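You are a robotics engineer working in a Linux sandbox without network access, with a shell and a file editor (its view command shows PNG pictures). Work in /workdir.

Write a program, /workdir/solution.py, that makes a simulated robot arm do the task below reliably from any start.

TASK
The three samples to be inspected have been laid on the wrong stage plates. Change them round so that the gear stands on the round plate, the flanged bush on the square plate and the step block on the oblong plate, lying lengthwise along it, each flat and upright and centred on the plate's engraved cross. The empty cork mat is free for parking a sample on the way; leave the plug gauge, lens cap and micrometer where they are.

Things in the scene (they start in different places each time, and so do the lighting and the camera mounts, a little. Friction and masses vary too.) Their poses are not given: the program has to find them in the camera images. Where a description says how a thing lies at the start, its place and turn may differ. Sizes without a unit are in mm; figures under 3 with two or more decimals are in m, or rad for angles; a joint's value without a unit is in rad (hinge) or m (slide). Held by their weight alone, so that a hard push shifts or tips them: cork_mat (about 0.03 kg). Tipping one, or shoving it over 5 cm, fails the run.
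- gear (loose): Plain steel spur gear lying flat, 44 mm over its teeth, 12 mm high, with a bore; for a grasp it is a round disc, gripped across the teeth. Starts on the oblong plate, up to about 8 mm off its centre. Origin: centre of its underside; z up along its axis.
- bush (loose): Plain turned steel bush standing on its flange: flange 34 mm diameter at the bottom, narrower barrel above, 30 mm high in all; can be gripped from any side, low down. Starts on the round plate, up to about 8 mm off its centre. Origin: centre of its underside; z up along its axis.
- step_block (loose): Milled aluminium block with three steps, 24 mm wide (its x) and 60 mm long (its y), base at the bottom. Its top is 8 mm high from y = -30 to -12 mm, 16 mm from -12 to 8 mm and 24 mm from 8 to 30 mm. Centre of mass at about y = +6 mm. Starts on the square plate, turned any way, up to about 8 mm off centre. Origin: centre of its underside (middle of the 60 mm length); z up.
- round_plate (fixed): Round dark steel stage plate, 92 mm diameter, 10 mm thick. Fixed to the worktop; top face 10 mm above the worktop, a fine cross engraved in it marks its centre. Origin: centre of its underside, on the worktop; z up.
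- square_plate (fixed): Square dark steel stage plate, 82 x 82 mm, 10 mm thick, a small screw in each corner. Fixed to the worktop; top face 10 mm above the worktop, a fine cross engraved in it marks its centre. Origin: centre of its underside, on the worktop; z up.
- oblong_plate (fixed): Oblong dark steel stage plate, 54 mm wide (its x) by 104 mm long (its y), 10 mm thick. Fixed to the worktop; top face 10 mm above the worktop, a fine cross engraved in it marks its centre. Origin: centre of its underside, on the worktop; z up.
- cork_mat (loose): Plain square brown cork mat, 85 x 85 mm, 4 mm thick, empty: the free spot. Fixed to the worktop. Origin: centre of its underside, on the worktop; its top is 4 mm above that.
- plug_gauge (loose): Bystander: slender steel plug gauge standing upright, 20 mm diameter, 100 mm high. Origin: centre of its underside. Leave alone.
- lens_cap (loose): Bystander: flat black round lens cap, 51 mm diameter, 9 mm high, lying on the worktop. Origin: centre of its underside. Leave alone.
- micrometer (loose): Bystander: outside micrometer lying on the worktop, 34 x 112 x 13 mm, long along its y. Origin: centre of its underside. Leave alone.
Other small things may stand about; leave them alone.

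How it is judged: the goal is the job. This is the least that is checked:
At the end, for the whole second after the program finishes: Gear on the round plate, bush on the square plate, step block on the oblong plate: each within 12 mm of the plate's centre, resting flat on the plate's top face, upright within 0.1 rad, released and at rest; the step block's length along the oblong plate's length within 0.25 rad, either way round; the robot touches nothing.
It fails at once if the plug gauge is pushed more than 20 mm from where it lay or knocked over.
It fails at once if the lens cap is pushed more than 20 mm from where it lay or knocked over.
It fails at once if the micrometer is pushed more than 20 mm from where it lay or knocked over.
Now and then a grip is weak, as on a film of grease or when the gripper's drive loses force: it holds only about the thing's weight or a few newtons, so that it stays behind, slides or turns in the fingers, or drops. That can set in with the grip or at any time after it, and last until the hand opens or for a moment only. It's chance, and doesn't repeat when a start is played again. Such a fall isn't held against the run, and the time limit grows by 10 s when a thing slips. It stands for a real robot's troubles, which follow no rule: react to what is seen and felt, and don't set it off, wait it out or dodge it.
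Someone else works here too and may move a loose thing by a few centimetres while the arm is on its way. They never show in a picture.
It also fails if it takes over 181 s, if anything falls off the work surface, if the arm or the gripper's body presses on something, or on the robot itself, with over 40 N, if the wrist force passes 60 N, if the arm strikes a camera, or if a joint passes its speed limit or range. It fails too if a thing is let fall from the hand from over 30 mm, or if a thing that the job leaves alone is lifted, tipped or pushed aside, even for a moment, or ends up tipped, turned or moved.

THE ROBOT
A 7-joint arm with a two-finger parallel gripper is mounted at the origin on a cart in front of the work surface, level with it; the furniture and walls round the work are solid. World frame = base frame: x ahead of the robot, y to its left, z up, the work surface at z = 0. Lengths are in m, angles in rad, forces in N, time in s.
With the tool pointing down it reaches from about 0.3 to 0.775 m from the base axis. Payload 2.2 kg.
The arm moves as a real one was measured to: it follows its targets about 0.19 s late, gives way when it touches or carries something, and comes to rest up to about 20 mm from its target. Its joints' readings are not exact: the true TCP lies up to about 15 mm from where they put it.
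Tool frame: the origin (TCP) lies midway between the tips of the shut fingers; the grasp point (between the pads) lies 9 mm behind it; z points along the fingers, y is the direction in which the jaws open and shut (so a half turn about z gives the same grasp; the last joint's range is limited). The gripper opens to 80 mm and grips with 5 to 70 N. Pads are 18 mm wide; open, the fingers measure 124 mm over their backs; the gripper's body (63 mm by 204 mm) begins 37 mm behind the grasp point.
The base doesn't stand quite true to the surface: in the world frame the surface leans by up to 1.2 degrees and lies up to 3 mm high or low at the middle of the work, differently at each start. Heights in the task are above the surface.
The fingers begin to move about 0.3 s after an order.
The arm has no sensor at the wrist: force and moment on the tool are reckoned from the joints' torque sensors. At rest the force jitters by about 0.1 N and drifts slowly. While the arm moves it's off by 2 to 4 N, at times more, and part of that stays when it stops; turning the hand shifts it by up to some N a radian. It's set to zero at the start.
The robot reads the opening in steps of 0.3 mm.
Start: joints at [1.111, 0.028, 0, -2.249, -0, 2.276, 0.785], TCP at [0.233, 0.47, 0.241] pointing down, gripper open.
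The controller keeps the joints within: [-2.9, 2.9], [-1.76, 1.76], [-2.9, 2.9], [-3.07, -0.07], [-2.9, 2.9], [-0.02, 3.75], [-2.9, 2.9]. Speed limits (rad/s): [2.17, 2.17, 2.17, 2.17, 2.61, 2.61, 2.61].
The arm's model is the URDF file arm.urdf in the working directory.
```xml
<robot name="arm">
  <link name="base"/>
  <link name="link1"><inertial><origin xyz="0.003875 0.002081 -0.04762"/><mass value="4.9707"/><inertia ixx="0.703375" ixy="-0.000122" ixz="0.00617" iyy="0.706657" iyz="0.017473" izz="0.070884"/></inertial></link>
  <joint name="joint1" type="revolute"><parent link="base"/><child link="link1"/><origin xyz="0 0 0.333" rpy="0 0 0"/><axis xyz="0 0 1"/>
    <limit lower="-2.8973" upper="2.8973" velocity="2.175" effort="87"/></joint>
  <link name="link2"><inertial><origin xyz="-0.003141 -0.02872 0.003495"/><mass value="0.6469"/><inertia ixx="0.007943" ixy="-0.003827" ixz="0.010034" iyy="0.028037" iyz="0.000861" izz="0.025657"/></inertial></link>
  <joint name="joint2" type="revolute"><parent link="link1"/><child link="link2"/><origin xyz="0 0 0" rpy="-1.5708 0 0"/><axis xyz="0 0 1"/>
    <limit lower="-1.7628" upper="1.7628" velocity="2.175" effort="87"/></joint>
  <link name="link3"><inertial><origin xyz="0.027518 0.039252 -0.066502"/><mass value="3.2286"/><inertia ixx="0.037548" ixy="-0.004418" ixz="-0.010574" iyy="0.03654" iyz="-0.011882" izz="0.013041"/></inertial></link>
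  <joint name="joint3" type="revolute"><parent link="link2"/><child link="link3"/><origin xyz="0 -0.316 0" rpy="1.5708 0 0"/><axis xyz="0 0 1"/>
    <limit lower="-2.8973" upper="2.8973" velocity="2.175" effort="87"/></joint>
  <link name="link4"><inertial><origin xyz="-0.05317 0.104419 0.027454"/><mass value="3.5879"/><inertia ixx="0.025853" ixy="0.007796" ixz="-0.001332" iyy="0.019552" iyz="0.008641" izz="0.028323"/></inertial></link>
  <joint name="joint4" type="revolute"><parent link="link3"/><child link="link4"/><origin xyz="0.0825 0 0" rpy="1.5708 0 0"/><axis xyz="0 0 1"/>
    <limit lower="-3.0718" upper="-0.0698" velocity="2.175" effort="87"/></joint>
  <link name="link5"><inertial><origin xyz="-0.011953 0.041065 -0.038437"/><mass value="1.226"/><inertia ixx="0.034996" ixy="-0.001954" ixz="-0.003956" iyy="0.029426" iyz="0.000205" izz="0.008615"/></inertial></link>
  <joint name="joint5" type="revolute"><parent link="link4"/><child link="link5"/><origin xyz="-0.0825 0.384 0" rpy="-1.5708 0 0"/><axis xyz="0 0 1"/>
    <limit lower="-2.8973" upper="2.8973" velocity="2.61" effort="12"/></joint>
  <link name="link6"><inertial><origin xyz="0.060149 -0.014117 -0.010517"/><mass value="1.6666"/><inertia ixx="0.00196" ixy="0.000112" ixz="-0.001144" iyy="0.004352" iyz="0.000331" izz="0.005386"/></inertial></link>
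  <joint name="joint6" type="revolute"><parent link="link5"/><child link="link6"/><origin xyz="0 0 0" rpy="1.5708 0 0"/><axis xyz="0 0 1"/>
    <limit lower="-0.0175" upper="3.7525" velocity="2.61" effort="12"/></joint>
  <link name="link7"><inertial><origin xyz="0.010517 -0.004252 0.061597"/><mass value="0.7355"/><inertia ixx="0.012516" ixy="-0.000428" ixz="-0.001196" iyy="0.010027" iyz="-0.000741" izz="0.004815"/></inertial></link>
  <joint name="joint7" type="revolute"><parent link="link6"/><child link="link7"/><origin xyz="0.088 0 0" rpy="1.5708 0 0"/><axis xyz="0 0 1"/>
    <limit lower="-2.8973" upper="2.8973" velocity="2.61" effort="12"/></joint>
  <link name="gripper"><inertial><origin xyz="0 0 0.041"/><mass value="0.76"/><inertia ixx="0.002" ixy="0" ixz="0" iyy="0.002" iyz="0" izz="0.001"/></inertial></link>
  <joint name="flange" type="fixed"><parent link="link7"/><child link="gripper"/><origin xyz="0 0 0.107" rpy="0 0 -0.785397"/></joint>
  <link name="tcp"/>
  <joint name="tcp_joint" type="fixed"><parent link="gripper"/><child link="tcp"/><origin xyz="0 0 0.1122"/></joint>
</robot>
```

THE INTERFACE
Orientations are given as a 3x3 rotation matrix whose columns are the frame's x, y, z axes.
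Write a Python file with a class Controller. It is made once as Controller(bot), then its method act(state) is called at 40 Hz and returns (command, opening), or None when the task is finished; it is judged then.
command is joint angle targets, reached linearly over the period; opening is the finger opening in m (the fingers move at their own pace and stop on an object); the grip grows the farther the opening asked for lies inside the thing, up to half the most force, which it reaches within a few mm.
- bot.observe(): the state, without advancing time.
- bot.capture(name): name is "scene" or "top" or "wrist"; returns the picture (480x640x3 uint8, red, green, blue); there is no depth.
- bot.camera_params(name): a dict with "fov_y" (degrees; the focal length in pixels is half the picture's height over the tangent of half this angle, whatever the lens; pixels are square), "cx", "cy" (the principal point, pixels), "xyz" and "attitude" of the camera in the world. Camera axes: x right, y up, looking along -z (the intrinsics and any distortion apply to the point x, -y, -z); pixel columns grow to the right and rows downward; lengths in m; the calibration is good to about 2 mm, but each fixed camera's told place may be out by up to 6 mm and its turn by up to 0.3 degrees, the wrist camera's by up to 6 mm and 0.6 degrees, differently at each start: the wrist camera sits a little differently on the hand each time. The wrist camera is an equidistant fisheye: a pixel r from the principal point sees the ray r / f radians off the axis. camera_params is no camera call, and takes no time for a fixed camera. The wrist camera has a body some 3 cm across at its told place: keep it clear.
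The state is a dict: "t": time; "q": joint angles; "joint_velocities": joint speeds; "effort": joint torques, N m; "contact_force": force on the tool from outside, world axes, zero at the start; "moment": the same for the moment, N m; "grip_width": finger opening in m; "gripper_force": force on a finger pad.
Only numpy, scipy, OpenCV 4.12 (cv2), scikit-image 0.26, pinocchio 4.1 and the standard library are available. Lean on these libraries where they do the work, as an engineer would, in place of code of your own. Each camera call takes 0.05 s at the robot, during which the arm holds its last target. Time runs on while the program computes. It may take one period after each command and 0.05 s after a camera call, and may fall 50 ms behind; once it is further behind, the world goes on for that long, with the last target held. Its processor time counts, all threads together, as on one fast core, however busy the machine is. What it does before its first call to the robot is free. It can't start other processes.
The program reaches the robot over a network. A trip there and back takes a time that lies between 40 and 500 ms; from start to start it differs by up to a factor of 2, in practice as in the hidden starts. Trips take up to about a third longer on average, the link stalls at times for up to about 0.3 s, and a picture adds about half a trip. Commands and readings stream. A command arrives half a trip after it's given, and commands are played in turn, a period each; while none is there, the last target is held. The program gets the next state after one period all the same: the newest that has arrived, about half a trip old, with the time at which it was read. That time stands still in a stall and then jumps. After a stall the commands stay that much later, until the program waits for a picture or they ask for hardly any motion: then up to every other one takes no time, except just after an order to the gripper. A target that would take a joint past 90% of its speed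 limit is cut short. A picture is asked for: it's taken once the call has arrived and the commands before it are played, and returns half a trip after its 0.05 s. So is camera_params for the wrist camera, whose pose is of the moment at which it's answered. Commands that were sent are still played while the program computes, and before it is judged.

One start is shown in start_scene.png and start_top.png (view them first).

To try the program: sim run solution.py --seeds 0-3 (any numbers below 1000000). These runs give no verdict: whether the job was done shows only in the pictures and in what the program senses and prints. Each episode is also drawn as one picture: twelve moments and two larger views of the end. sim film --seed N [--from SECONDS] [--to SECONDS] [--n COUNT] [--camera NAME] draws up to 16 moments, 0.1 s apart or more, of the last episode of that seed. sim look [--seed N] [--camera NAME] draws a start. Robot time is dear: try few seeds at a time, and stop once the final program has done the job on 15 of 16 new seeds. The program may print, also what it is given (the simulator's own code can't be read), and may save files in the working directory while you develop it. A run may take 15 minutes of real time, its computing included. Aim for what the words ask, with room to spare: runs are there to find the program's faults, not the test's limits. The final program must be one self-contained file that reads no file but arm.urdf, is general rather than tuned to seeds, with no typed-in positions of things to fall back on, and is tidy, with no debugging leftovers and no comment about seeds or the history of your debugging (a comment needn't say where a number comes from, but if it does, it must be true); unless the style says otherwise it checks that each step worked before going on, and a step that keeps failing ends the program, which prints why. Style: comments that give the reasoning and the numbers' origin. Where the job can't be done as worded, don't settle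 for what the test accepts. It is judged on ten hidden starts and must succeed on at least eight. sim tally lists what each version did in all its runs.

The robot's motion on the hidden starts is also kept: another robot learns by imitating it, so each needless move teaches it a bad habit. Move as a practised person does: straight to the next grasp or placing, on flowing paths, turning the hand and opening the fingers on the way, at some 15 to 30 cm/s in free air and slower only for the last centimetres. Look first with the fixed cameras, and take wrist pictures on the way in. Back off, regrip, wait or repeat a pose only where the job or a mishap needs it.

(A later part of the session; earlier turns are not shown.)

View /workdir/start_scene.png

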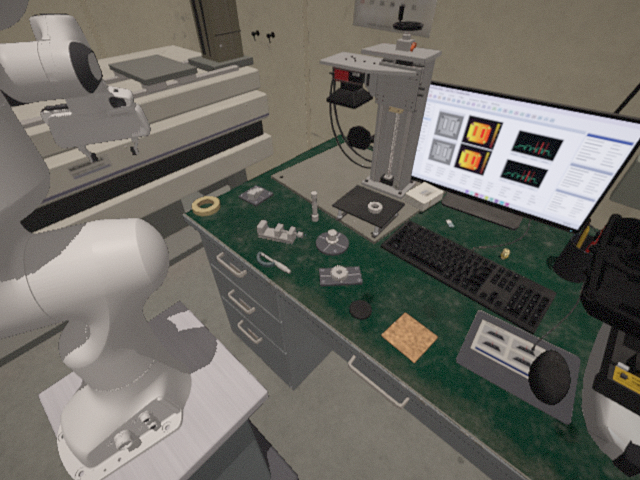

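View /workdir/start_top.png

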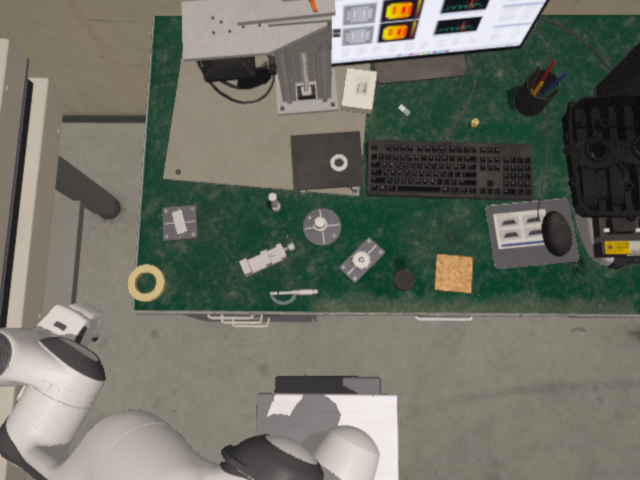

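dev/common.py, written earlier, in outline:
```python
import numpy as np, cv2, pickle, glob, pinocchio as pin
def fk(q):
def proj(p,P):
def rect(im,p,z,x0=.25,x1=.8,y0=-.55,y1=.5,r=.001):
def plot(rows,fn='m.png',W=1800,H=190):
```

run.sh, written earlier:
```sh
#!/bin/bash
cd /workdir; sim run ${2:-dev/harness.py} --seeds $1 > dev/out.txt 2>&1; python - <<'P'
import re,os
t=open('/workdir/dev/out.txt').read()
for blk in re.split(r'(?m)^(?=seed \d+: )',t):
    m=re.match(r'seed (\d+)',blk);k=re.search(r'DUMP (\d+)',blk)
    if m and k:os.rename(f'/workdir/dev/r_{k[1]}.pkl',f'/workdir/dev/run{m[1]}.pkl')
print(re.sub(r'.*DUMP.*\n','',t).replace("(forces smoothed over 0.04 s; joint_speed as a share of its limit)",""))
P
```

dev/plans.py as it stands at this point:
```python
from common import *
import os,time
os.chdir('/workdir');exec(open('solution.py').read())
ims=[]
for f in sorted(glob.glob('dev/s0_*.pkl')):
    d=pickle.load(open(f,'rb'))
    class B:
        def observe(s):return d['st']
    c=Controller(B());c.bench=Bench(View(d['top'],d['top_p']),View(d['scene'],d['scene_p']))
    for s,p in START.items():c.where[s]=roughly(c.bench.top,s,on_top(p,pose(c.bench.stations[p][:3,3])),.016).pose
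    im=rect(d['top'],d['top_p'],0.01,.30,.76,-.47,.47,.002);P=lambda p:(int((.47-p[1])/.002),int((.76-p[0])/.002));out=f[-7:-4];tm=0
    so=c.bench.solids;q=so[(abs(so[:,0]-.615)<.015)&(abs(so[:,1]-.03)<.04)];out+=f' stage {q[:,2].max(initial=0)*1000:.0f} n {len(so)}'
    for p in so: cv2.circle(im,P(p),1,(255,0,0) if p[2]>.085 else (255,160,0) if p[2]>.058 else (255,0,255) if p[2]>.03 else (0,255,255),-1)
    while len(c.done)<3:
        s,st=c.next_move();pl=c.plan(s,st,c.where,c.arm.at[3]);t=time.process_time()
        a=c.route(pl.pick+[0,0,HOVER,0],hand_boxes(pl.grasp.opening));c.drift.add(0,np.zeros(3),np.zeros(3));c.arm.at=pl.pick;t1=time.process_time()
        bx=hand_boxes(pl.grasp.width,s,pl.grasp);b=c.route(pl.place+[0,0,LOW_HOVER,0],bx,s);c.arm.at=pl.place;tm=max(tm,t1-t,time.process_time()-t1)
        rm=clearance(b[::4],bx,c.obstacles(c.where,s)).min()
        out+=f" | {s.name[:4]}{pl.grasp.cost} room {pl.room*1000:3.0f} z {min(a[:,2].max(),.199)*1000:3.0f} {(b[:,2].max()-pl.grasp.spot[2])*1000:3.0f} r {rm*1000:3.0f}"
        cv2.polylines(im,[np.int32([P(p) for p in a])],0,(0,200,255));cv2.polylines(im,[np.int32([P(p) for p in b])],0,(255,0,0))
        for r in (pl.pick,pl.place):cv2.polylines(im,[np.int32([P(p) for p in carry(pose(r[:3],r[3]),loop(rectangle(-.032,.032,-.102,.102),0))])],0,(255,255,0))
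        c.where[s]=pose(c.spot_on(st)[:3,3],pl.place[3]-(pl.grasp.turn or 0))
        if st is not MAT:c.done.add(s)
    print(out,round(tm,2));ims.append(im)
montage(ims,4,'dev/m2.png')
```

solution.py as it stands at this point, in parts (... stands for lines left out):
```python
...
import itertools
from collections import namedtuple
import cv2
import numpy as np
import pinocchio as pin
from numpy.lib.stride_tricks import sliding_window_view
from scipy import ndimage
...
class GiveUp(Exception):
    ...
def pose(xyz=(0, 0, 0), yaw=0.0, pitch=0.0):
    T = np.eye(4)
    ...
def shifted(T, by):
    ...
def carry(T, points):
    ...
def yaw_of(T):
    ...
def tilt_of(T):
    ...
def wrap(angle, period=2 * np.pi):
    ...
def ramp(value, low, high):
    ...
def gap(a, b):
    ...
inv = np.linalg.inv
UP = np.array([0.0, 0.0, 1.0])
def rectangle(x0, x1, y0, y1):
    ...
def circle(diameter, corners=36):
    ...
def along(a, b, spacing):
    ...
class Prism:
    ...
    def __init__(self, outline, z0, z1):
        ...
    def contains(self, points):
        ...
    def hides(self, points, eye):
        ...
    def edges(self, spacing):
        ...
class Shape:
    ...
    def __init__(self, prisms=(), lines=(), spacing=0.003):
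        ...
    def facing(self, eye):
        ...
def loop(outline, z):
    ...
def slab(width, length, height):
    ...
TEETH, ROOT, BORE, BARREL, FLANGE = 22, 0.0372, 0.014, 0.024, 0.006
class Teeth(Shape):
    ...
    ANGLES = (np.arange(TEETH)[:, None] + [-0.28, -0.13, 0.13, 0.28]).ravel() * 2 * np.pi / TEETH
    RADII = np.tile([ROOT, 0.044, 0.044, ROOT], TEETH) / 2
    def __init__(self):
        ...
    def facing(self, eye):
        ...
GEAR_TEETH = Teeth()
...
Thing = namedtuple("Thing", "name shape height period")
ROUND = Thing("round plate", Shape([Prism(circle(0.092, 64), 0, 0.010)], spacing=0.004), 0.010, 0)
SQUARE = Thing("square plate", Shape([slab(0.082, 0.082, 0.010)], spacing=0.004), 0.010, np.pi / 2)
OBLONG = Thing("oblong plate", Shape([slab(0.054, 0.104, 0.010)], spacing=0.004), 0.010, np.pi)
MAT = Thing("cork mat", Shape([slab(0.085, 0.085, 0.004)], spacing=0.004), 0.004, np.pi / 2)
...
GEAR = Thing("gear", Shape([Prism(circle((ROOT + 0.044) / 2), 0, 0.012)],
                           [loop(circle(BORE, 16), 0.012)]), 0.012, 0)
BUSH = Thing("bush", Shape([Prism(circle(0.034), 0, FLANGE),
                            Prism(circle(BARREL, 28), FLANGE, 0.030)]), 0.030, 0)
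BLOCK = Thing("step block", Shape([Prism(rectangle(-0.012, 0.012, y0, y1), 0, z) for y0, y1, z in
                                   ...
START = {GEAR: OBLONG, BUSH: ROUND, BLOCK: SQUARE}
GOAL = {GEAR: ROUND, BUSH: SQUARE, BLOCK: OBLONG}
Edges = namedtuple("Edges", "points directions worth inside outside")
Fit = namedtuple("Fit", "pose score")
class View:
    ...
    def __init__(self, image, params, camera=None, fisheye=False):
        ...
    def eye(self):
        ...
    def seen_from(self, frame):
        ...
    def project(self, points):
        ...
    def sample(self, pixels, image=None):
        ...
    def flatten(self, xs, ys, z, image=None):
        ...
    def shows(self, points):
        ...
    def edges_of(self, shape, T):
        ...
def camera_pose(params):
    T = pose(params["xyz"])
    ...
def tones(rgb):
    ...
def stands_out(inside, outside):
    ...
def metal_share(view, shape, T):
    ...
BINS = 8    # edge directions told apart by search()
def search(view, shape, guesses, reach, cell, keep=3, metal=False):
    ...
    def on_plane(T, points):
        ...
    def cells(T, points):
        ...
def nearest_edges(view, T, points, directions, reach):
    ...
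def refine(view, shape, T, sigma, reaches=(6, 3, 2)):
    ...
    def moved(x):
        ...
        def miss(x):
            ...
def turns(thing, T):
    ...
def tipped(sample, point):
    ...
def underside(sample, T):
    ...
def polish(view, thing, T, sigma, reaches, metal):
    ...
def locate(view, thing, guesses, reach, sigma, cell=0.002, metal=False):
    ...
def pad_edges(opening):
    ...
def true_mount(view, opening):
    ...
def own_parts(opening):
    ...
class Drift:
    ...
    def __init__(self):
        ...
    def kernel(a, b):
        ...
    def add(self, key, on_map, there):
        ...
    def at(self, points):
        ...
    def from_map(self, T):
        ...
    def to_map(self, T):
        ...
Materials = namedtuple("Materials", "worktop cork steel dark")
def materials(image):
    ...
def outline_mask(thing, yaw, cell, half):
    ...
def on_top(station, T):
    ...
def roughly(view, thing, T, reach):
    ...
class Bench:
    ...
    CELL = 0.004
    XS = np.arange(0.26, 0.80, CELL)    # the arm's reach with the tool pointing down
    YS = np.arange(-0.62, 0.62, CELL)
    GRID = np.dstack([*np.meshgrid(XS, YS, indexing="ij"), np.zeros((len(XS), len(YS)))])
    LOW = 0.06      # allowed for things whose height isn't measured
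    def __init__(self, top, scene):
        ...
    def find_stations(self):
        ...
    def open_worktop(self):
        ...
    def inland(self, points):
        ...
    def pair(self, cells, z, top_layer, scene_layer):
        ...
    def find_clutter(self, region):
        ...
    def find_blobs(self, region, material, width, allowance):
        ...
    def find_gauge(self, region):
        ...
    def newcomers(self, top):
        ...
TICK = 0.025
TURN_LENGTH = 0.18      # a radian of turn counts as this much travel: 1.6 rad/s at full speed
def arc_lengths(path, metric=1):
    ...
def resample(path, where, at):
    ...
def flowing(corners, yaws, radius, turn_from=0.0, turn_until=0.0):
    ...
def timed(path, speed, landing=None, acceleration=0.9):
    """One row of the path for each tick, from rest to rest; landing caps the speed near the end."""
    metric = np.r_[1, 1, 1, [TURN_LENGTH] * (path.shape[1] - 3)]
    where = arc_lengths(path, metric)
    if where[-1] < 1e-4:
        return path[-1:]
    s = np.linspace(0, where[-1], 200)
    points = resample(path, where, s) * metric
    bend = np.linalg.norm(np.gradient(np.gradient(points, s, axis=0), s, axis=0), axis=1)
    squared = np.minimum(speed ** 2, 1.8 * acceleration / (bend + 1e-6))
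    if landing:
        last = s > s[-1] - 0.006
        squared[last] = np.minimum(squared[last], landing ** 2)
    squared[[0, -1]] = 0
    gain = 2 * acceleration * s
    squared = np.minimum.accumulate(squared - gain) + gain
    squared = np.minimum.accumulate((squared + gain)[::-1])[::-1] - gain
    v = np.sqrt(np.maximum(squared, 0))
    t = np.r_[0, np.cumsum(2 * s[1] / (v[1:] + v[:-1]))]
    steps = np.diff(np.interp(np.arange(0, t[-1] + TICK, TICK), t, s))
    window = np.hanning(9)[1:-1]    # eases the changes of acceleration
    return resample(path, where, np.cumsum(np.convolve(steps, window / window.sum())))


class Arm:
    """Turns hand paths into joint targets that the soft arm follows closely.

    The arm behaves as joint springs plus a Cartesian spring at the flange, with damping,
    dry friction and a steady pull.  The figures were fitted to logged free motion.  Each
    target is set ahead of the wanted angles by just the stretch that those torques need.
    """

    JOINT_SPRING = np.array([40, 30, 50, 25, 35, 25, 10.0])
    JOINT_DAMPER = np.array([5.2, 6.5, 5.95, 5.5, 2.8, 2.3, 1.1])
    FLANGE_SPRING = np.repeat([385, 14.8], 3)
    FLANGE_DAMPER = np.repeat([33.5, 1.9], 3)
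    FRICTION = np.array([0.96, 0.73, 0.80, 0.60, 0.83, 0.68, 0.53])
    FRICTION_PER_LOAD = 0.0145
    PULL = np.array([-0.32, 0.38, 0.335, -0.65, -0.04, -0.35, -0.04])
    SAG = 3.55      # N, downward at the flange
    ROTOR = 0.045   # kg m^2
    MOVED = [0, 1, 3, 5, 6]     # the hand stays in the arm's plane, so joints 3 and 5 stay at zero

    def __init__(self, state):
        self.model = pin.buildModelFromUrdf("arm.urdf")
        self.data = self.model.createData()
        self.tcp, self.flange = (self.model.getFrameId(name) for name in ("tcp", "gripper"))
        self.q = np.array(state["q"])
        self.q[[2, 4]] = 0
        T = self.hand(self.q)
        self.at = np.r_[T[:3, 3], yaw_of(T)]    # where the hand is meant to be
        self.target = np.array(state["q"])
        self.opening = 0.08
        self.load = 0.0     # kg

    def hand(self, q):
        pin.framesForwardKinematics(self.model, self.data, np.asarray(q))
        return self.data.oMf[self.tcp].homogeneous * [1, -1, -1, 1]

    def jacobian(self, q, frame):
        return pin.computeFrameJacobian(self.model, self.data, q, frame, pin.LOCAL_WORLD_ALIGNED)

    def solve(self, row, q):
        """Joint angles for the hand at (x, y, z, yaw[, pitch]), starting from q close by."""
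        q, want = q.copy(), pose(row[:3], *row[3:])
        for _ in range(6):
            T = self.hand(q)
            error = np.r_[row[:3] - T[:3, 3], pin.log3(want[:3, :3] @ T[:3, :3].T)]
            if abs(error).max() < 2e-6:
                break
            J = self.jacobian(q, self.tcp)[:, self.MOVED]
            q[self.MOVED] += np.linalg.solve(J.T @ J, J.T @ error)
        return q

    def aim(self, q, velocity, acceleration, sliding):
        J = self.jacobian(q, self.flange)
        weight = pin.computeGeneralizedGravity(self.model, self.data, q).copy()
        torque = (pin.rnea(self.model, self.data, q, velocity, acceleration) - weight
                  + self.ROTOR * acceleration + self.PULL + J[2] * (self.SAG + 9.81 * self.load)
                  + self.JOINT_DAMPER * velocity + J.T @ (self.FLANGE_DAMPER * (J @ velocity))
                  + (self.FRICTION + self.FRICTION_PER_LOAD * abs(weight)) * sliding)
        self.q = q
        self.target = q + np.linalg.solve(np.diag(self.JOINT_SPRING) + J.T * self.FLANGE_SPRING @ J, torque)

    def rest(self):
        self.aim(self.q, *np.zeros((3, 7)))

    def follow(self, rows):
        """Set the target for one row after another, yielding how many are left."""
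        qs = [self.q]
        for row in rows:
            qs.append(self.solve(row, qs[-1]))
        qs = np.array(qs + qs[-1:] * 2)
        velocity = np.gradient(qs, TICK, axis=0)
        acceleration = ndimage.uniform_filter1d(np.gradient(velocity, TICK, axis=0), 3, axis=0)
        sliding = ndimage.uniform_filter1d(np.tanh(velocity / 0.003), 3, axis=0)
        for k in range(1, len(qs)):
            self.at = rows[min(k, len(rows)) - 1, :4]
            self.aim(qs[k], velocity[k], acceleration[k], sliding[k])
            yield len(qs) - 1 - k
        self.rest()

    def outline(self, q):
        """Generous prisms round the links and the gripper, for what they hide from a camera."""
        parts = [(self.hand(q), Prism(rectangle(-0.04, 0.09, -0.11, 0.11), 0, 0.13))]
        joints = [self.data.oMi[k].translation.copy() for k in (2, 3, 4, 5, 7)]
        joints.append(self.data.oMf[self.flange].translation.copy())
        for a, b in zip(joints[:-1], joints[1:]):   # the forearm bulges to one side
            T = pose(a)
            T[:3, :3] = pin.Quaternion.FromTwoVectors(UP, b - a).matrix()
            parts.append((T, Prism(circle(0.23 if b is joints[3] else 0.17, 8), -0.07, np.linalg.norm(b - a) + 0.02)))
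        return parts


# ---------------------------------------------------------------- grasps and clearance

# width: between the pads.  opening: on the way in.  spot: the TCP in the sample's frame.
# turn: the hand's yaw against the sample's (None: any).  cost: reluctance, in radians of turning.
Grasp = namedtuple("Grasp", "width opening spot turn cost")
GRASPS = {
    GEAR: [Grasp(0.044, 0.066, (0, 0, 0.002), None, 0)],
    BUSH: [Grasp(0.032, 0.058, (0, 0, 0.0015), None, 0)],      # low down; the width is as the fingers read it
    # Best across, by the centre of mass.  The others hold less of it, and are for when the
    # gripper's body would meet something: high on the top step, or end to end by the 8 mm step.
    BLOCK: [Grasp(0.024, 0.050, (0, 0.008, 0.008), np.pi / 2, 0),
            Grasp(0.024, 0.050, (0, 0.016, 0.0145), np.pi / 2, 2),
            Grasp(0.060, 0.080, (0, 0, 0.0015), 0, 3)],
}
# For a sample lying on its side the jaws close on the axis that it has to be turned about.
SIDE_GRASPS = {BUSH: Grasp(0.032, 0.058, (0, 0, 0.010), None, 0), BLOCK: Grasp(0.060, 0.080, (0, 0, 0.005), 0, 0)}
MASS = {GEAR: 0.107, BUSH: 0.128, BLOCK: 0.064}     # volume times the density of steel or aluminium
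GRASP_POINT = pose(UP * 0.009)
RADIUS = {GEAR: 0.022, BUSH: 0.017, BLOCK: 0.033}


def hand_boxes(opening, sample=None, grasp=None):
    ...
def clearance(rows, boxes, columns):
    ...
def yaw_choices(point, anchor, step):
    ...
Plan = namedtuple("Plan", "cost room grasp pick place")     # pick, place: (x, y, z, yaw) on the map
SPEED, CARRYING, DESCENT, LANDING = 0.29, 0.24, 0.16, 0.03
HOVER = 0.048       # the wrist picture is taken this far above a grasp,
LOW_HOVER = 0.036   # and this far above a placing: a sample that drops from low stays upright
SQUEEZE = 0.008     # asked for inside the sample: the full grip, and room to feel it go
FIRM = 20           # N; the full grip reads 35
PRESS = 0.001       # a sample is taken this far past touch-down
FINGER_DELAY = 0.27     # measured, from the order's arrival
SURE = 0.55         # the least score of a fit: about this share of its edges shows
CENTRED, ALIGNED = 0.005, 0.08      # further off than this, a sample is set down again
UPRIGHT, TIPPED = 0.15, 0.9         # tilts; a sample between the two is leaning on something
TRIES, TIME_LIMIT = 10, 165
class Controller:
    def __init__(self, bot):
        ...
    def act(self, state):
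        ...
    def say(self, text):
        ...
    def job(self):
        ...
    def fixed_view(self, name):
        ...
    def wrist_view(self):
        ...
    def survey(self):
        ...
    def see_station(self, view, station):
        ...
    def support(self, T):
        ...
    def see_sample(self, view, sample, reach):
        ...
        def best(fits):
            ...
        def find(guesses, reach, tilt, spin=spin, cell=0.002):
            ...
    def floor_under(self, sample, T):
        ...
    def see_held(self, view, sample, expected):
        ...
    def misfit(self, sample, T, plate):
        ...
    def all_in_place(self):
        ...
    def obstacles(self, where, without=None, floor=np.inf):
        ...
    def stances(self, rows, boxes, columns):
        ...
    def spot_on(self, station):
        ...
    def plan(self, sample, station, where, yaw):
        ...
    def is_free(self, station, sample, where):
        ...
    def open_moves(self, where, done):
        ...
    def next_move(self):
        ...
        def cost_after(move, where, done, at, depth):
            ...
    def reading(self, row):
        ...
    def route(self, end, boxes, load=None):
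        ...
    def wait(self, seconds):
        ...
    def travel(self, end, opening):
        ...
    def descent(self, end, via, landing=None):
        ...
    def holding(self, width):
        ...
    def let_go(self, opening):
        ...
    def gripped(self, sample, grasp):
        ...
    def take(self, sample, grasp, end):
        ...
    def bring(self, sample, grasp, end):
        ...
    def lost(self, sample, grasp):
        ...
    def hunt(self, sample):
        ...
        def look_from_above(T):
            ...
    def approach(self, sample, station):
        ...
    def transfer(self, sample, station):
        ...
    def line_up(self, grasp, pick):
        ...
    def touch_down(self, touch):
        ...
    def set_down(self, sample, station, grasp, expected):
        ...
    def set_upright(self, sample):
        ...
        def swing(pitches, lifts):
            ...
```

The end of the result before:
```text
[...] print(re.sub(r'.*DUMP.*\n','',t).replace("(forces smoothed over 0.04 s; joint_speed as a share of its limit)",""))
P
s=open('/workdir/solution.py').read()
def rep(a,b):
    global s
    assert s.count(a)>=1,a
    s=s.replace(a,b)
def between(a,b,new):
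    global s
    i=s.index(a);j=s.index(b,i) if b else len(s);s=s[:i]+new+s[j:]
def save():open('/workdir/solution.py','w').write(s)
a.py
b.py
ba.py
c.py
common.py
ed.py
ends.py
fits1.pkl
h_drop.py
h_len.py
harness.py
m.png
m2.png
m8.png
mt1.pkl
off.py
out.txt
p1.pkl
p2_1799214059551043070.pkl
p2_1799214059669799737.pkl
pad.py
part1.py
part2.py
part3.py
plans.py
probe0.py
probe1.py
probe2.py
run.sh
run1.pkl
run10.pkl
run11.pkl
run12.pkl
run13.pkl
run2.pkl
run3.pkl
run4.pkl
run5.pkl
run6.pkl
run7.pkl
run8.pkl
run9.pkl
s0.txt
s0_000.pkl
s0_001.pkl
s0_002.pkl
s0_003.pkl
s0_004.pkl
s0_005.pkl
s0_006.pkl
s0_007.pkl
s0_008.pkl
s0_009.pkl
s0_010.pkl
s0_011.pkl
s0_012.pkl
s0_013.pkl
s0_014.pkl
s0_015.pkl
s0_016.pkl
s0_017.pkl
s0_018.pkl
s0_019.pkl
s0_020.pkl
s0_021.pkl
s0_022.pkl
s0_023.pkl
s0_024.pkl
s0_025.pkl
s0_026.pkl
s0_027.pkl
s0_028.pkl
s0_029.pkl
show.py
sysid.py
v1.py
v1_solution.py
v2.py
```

```bash
cd /workdir/dev && OMP_NUM_THREADS=1 python plans.py
```

```text
000 stage 71 n 1200 | bush0 room  22 z 199  80 r  16 | gear0 room  32 z  79  80 r  17 | step0 room  10 z  80  54 r  10 | bush0 room  19 z  80  52 r  35 0.02
001 stage 62 n 1206 | bush0 room  34 z 199  80 r  20 | gear0 room  37 z  79  80 r  31 | step0 room  33 z  80  80 r  35 | bush0 room  32 z  79  53 r  49 0.12
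002 stage 65 n 1210 | bush0 room  24 z 199  54 r  17 | gear0 room  22 z  79  54 r  18 | step0 room  20 z  80  80 r  20 | bush0 room  30 z  79  53 r  30 0.02
003 stage 68 n 1204 | step0 room   6 z 199 143 r   6 | bush0 room  35 z  79  54 r  18 | gear0 room  15 z  80  79 r  16 | step0 room  27 z  79  54 r  41 0.05
004 stage 65 n 1362 | gear0 room  26 z 199  80 r  16 | step2 room   8 z  79  68 r   8 | bush0 room  27 z  80  54 r  35 | gear0 room  24 z  79  54 r  46 0.02
005 stage 62 n 1334 | bush0 room  26 z 199 113 r  20 | gear0 room  31 z  80  80 r  17 | step0 room  35 z  80  53 r  46 | bush0 room  27 z  80  53 r  27 0.02
006 stage 62 n 1379 | bush0 room  19 z 199  80 r  22 | gear0 room  41 z  78  80 r  22 | step0 room  26 z  80  54 r  26 | bush0 room  21 z  79  53 r  21 0.01
007 stage 65 n 1228 | bush0 room  13 z 199  80 r  22 | gear0 room  21 z  80  80 r  21 | step0 room  10 z  80  68 r  10 | bush0 room  13 z  80  53 r  13 0.03
008 stage 62 n 1207 | step0 room  66 z 199  80 r  26 | bush0 room  22 z  80  53 r  22 | gear0 room  11 z  80  54 r  19 | step0 room  10 z  80  80 r  19 0.03
009 stage 62 n 1305 | gear0 room  27 z 199  80 r  22 | step0 room  72 z  80  80 r  29 | bush0 room  21 z  80  54 r  30 | gear0 room  24 z  80  68 r  27 0.03
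010 stage 65 n 1198 | gear0 room  13 z 199  80 r  13 | step0 room  14 z  80  80 r  14 | bush0 room  32 z  79  53 r  60 | gear0 room  16 z  80  80 r  16 0.02
011 stage 65 n 1229 | bush0 room  32 z 199  93 r  16 | gear0 room  30 z  80  53 r  30 | step0 room  19 z  80  54 r  40 | bush0 room  42 z  80  80 r  20 0.02
012 stage 68 n 1306 | gear0 room  25 z 199  80 r  20 | step3 room  14 z  79 113 r  14 | bush0 room  14 z  80  54 r  14 | gear0 room  11 z  79  54 r  37 0.02
013 stage 62 n 1187 | bush0 room  53 z 199  93 r  15 | gear0 room  27 z  80  54 r  21 | step0 room  13 z  79  53 r  37 | bush0 room  51 z  80  80 r  15 0.01
014 stage 68 n 1196 | gear0 room  30 z 199  80 r  17 | step0 room  13 z  79  80 r  13 | bush0 room  21 z  80  54 r  27 | gear0 room  19 z  79  52 r  19 0.02
015 stage 65 n 1345 | bush0 room  31 z 199  80 r  21 | gear0 room  18 z  80  53 r  18 | step0 room   8 z  79  54 r  36 | bush0 room  32 z  80  80 r  17 0.02
016 stage 62 n 1285 | step0 room  47 z 199  80 r  24 | bush0 room  26 z  79  80 r  22 | gear0 room  36 z  80  68 r  40 | step0 room  50 z  79  53 r  53 0.01
017 stage 68 n 1209 | bush0 room  32 z 199 143 r  32 | gear0 room  28 z  80  80 r  17 | step0 room  20 z  80  54 r  20 | bush0 room  20 z  80  53 r  32 0.03
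018 stage 65 n 1188 | step0 room  37 z 199  68 r  18 | bush0 room  44 z  79  80 r  21 | gear0 room  16 z  80  54 r  16 | step0 room  25 z  79  53 r  33 0.01
019 stage 65 n 1208 | step0 room  40 z 199  80 r  17 | bush0 room  18 z  79  80 r  18 | gear0 room  18 z  80  54 r  21 | step0 room  21 z  78  54 r  37 0.02
020 stage 74 n 1233 | gear0 room  10 z 199  68 r  10 | step0 room  15 z  79  53 r  15 | bush0 room  29 z  80  80 r  20 | gear0 room  25 z  79  80 r  19 0.02
021 stage 62 n 1182 | gear0 room  33 z 199  80 r  19 | step0 room  16 z  79  80 r  28 | bush0 room  49 z  80  53 r  66 | gear0 room  41 z  79  54 r  24 0.01
022 stage 62 n 1239 | step0 room  34 z 199  80 r  16 | bush0 room  40 z  78  93 r  15 | gear0 room  30 z  80  53 r  31 | step0 room  25 z  79  54 r  37 0.02
023 stage 68 n 1295 | bush0 room  14 z 199  80 r  23 | gear0 room  25 z  80  53 r  31 | step0 room  25 z  80  53 r  50 | bush0 room  14 z  80  80 r  14 0.01
024 stage 65 n 1409 | gear0 room  51 z 199  80 r  18 | step0 room  -7 z  80  54 r  -7 | bush0 room  13 z  79  53 r  24 | gear0 room  38 z  80  80 r  17 0.03
025 stage 62 n 1166 | step0 room  50 z 199  80 r  25 | bush0 room  25 z  79  80 r  23 | gear0 room  29 z  80  52 r  54 | step0 room  46 z  79  53 r  54 0.02
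026 stage 62 n 1237 | bush0 room  20 z 199  80 r  18 | gear0 room  26 z  80  53 r  37 | step0 room  25 z  80  54 r  13 | bush0 room  15 z  80  80 r  18 0.01
027 stage 65 n 1193 | gear0 room  45 z 199  80 r  21 | step0 room  25 z  79  80 r  25 | bush0 room  19 z  80  54 r  23 | gear0 room  22 z  79  53 r  47 0.02
028 stage 65 n 1267 | step2 room   6 z 199  80 r   6 | bush0 room  29 z  93  54 r  38 | gear0 room  38 z  80  78 r  56 | step2 room  14 z  80  80 r  14 0.03
029 stage 65 n 1198 | bush0 room  16 z 199  54 r  15 | gear0 room  19 z  80  53 r  36 | step0 room  56 z  80  52 r  60 | bush0 room  22 z  80  80 r  22 0.02
```

```bash
cd /workdir/dev && cat > p24.py <<'E'
from common import *
import os,sys
os.chdir('/workdir');exec(open('solution.py').read())
d=pickle.load(open(f'dev/s0_{int(sys.argv[1]):03d}.pkl','rb'))
class B:
    def observe(s):return d['st']
c=Controller(B());c.bench=Bench(View(d['top'],d['top_p']),View(d['scene'],d['scene_p']))
for s,p in START.items():c.where[s]=roughly(c.bench.top,s,on_top(p,pose(c.bench.stations[p][:3,3])),.016).pose
im=rect(d['top'],d['top_p'],0.01,.30,.76,-.47,.47,.001);P=lambda p:(int((.47-p[1])/.001),int((.76-p[0])/.001))
raw=im.copy()
for p in c.bench.solids: cv2.circle(im,P(p),1,(255,0,0) if p[2]>.085 else (255,160,0) if p[2]>.058 else (255,0,255) if p[2]>.03 else (0,255,255),-1)
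T=c.where[BLOCK]
for g in GRASPS[BLOCK]:
    pick=carry(T,np.array(g.spot,float));picks=yaw_choices(pick,yaw_of(T)+g.turn,np.pi)
    goal=c.spot_on(OBLONG);pl=yaw_choices(goal[:3,3]+UP*g.spot[2],yaw_of(goal)+g.turn,np.pi)
    print(g,c.stances(picks,hand_boxes(g.opening),c.obstacles(c.where,BLOCK,T[2,3])),c.stances(pl,hand_boxes(g.opening,BLOCK,g),c.obstacles({},BLOCK,goal[2,3])))
    for r in (picks[0],pl[0]):cv2.polylines(im,[np.int32([P(p) for p in carry(pose(r[:3],r[3]),loop(rectangle(-.032,.032,-.102,.102),0))])],0,(255,255,0))
montage([im,raw],1,'dev/m2.png')
cv2.imwrite('dev/m.png',cv2.resize(d['scene'][...,::-1],None,fx=2,fy=2))
E
OMP_NUM_THREADS=1 python p24.py 24
```

View /workdir/dev/m2.png

View /workdir/dev/m.png

```text
Grasp(width=0.024, opening=0.05, spot=(0, 0.008, 0.008), turn=1.5707963267948966, cost=0) (array([14.7802, 14.8591]), array([-0.0067, -0.0067])) (array([0.2839]), array([0.0311]))
Grasp(width=0.024, opening=0.05, spot=(0, 0.016, 0.0145), turn=1.5707963267948966, cost=2) (array([14.0838, 14.1591]), array([-0.0067, -0.0067])) (array([0.1806]), array([0.0344]))
Grasp(width=0.06, opening=0.08, spot=(0, 0, 0.0015), turn=0, cost=3) (array([16.3625]), array([-0.0075])) (array([0.0852, 0.    ]), array([0.047, 0.047]))
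```

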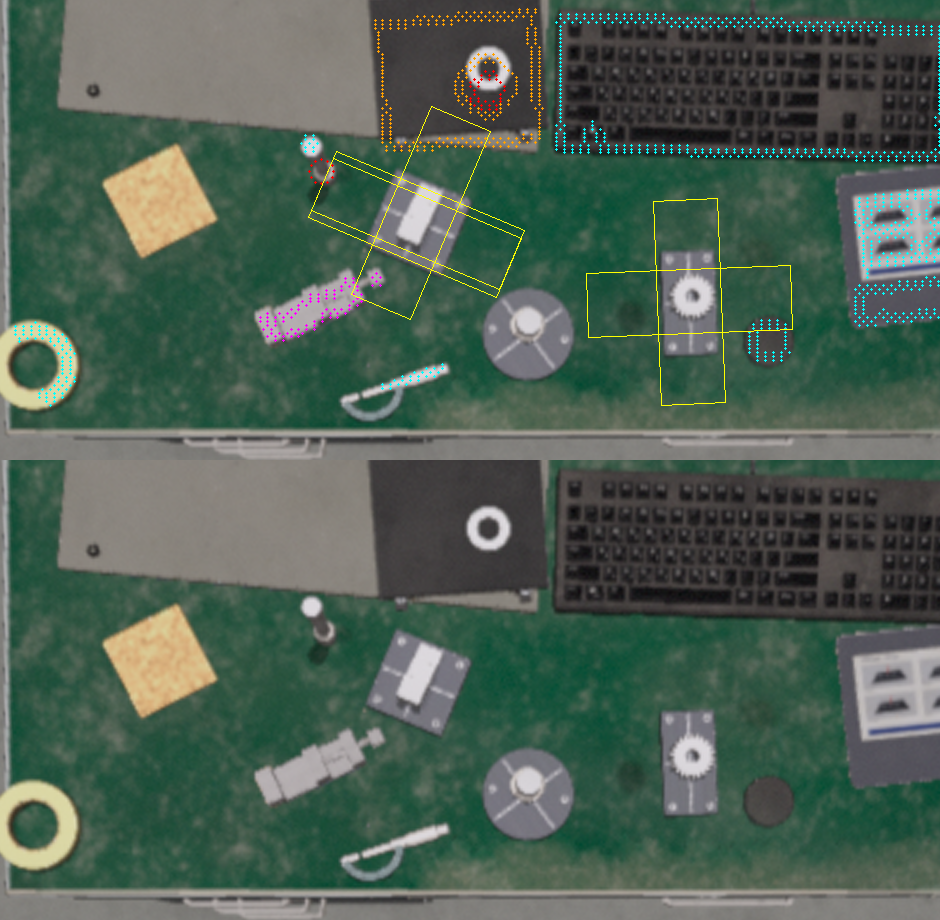

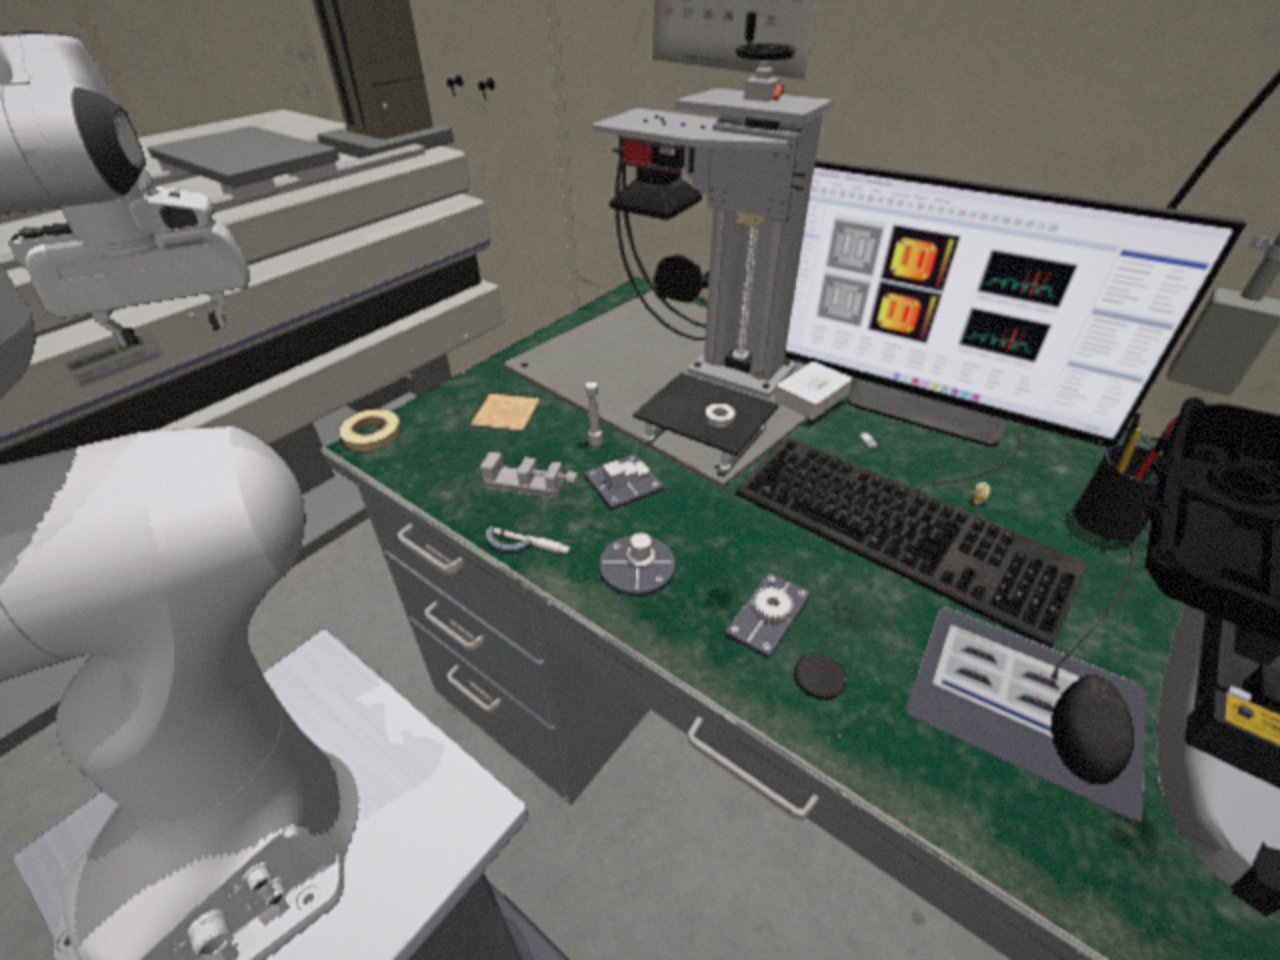

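```bash
cd /workdir && python - <<'E'
exec(open('dev/ed.py').read())
between("    # Best across, by the centre","}\n# For a sample lying",'''    # Best across, by the centre of mass.  The others are for when the gripper's body would meet
    # something: high on the top step; off to one side, so that the closing jaws draw the block
    # over; or end to end by the 8 mm step.
    BLOCK: [Grasp(0.024, 0.050, (0, 0.008, 0.008), np.pi / 2, 0),
            Grasp(0.024, 0.050, (0, 0.016, 0.0145), np.pi / 2, 2),
            Grasp(0.024, 0.080, (0.019, 0.008, 0.008), np.pi / 2, 2.5),
            Grasp(0.024, 0.080, (-0.019, 0.008, 0.008), np.pi / 2, 2.5),
            Grasp(0.060, 0.080, (0, 0, 0.0015), 0, 3)],
''')
save()
E
cd dev; OMP_NUM_THREADS=1 python plans.py | grep -E "step[1-9]|room +-"; ./run.sh 24,28,4,12
```

```text
004 stage 65 n 1362 | gear0 room  26 z 199  80 r  16 | step2 room   8 z  79  68 r   8 | bush0 room  27 z  80  54 r  35 | gear0 room  24 z  79  54 r  46 0.02
012 stage 68 n 1306 | gear0 room  25 z 199  80 r  20 | step3 room  14 z  79 113 r  14 | bush0 room  14 z  80  54 r  14 | gear0 room  11 z  79  54 r  37 0.02
024 stage 65 n 1409 | gear0 room  51 z 199  80 r  18 | step2.5 room  12 z  93  54 r  12 | bush0 room  13 z  79  53 r  24 | gear0 room  38 z  80  80 r  17 0.03
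028 stage 65 n 1267 | step2 room   6 z 199  80 r   6 | bush0 room  29 z  93  54 r  38 | gear0 room  38 z  80  78 r  56 | step2 room  14 z  80  80 r  14 0.03
seed 24: ran (34.39 s, 0.57 s of it while the program computed)
  peaks : {'wrist_N': 22.22, 'joint_speed': 0.37}
  printed:
     11.0 s  gear set down on the cork mat
     18.4 s  step block set down on the oblong plate
     24.2 s  bush set down on the square plate
     31.4 s  gear set down on the round plate
     32.5 s  wrist camera: gear 1.1 mm off centre
     32.9 s  scene camera: step block 1.6 mm off centre
     32.9 s  all three samples are in place
seed 28: ran (35.54 s, 0.74 s of it while the program computed)
  peaks : {'wrist_N': 6.63, 'joint_speed': 0.52}
  printed:
      9.8 s  step block set down on the cork mat
     17.3 s  bush set down on the square plate
     23.4 s  gear set down on the round plate
     32.5 s  step block set down on the oblong plate
     33.6 s  wrist camera: step block 1.9 mm off centre
     34.1 s  top camera: bush 0.3 mm off centre
     34.1 s  all three samples are in place
seed 4: ran (42.15 s, 0.54 s of it while the program computed)
  peaks : {'wrist_N': 5.58, 'joint_speed': 0.46}
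  printed:
     11.1 s  gear set down on the cork mat
     18.3 s  step block set down on the oblong plate
     23.9 s  the bush slipped out of the fingers
     31.4 s  bush set down on the square plate
     38.6 s  gear set down on the round plate
     39.9 s  wrist camera: gear 1.1 mm off centre
     40.6 s  top camera: step block 2.2 mm off centre
     40.6 s  top camera: bush 1.3 mm off centre
     40.6 s  all three samples are in place
seed 12: ran (36.87 s, 0.54 s of it while the program computed)
  peaks : {'wrist_N': 8.11, 'joint_speed': 0.61}
  printed:
     10.0 s  gear set down on the cork mat
     17.4 s  step block set down on the oblong plate
     26.1 s  bush set down on the square plate
     32.8 s  gear set down on the round plate
     34.8 s  wrist camera: gear 1.3 mm off centre
     35.3 s  top camera: step block 0.9 mm off centre
     35.3 s  top camera: bush 0.8 mm off centre
     35.3 s  all three samples are in place
seed 4 drawn, picture: /workdir/pics/film_54_4.png
seed 12 drawn, picture: /workdir/pics/film_54_12.png
seed 24 drawn, picture: /workdir/pics/film_54_24.png
seed 28 drawn, picture: /workdir/pics/film_54_28.png
4 run
```

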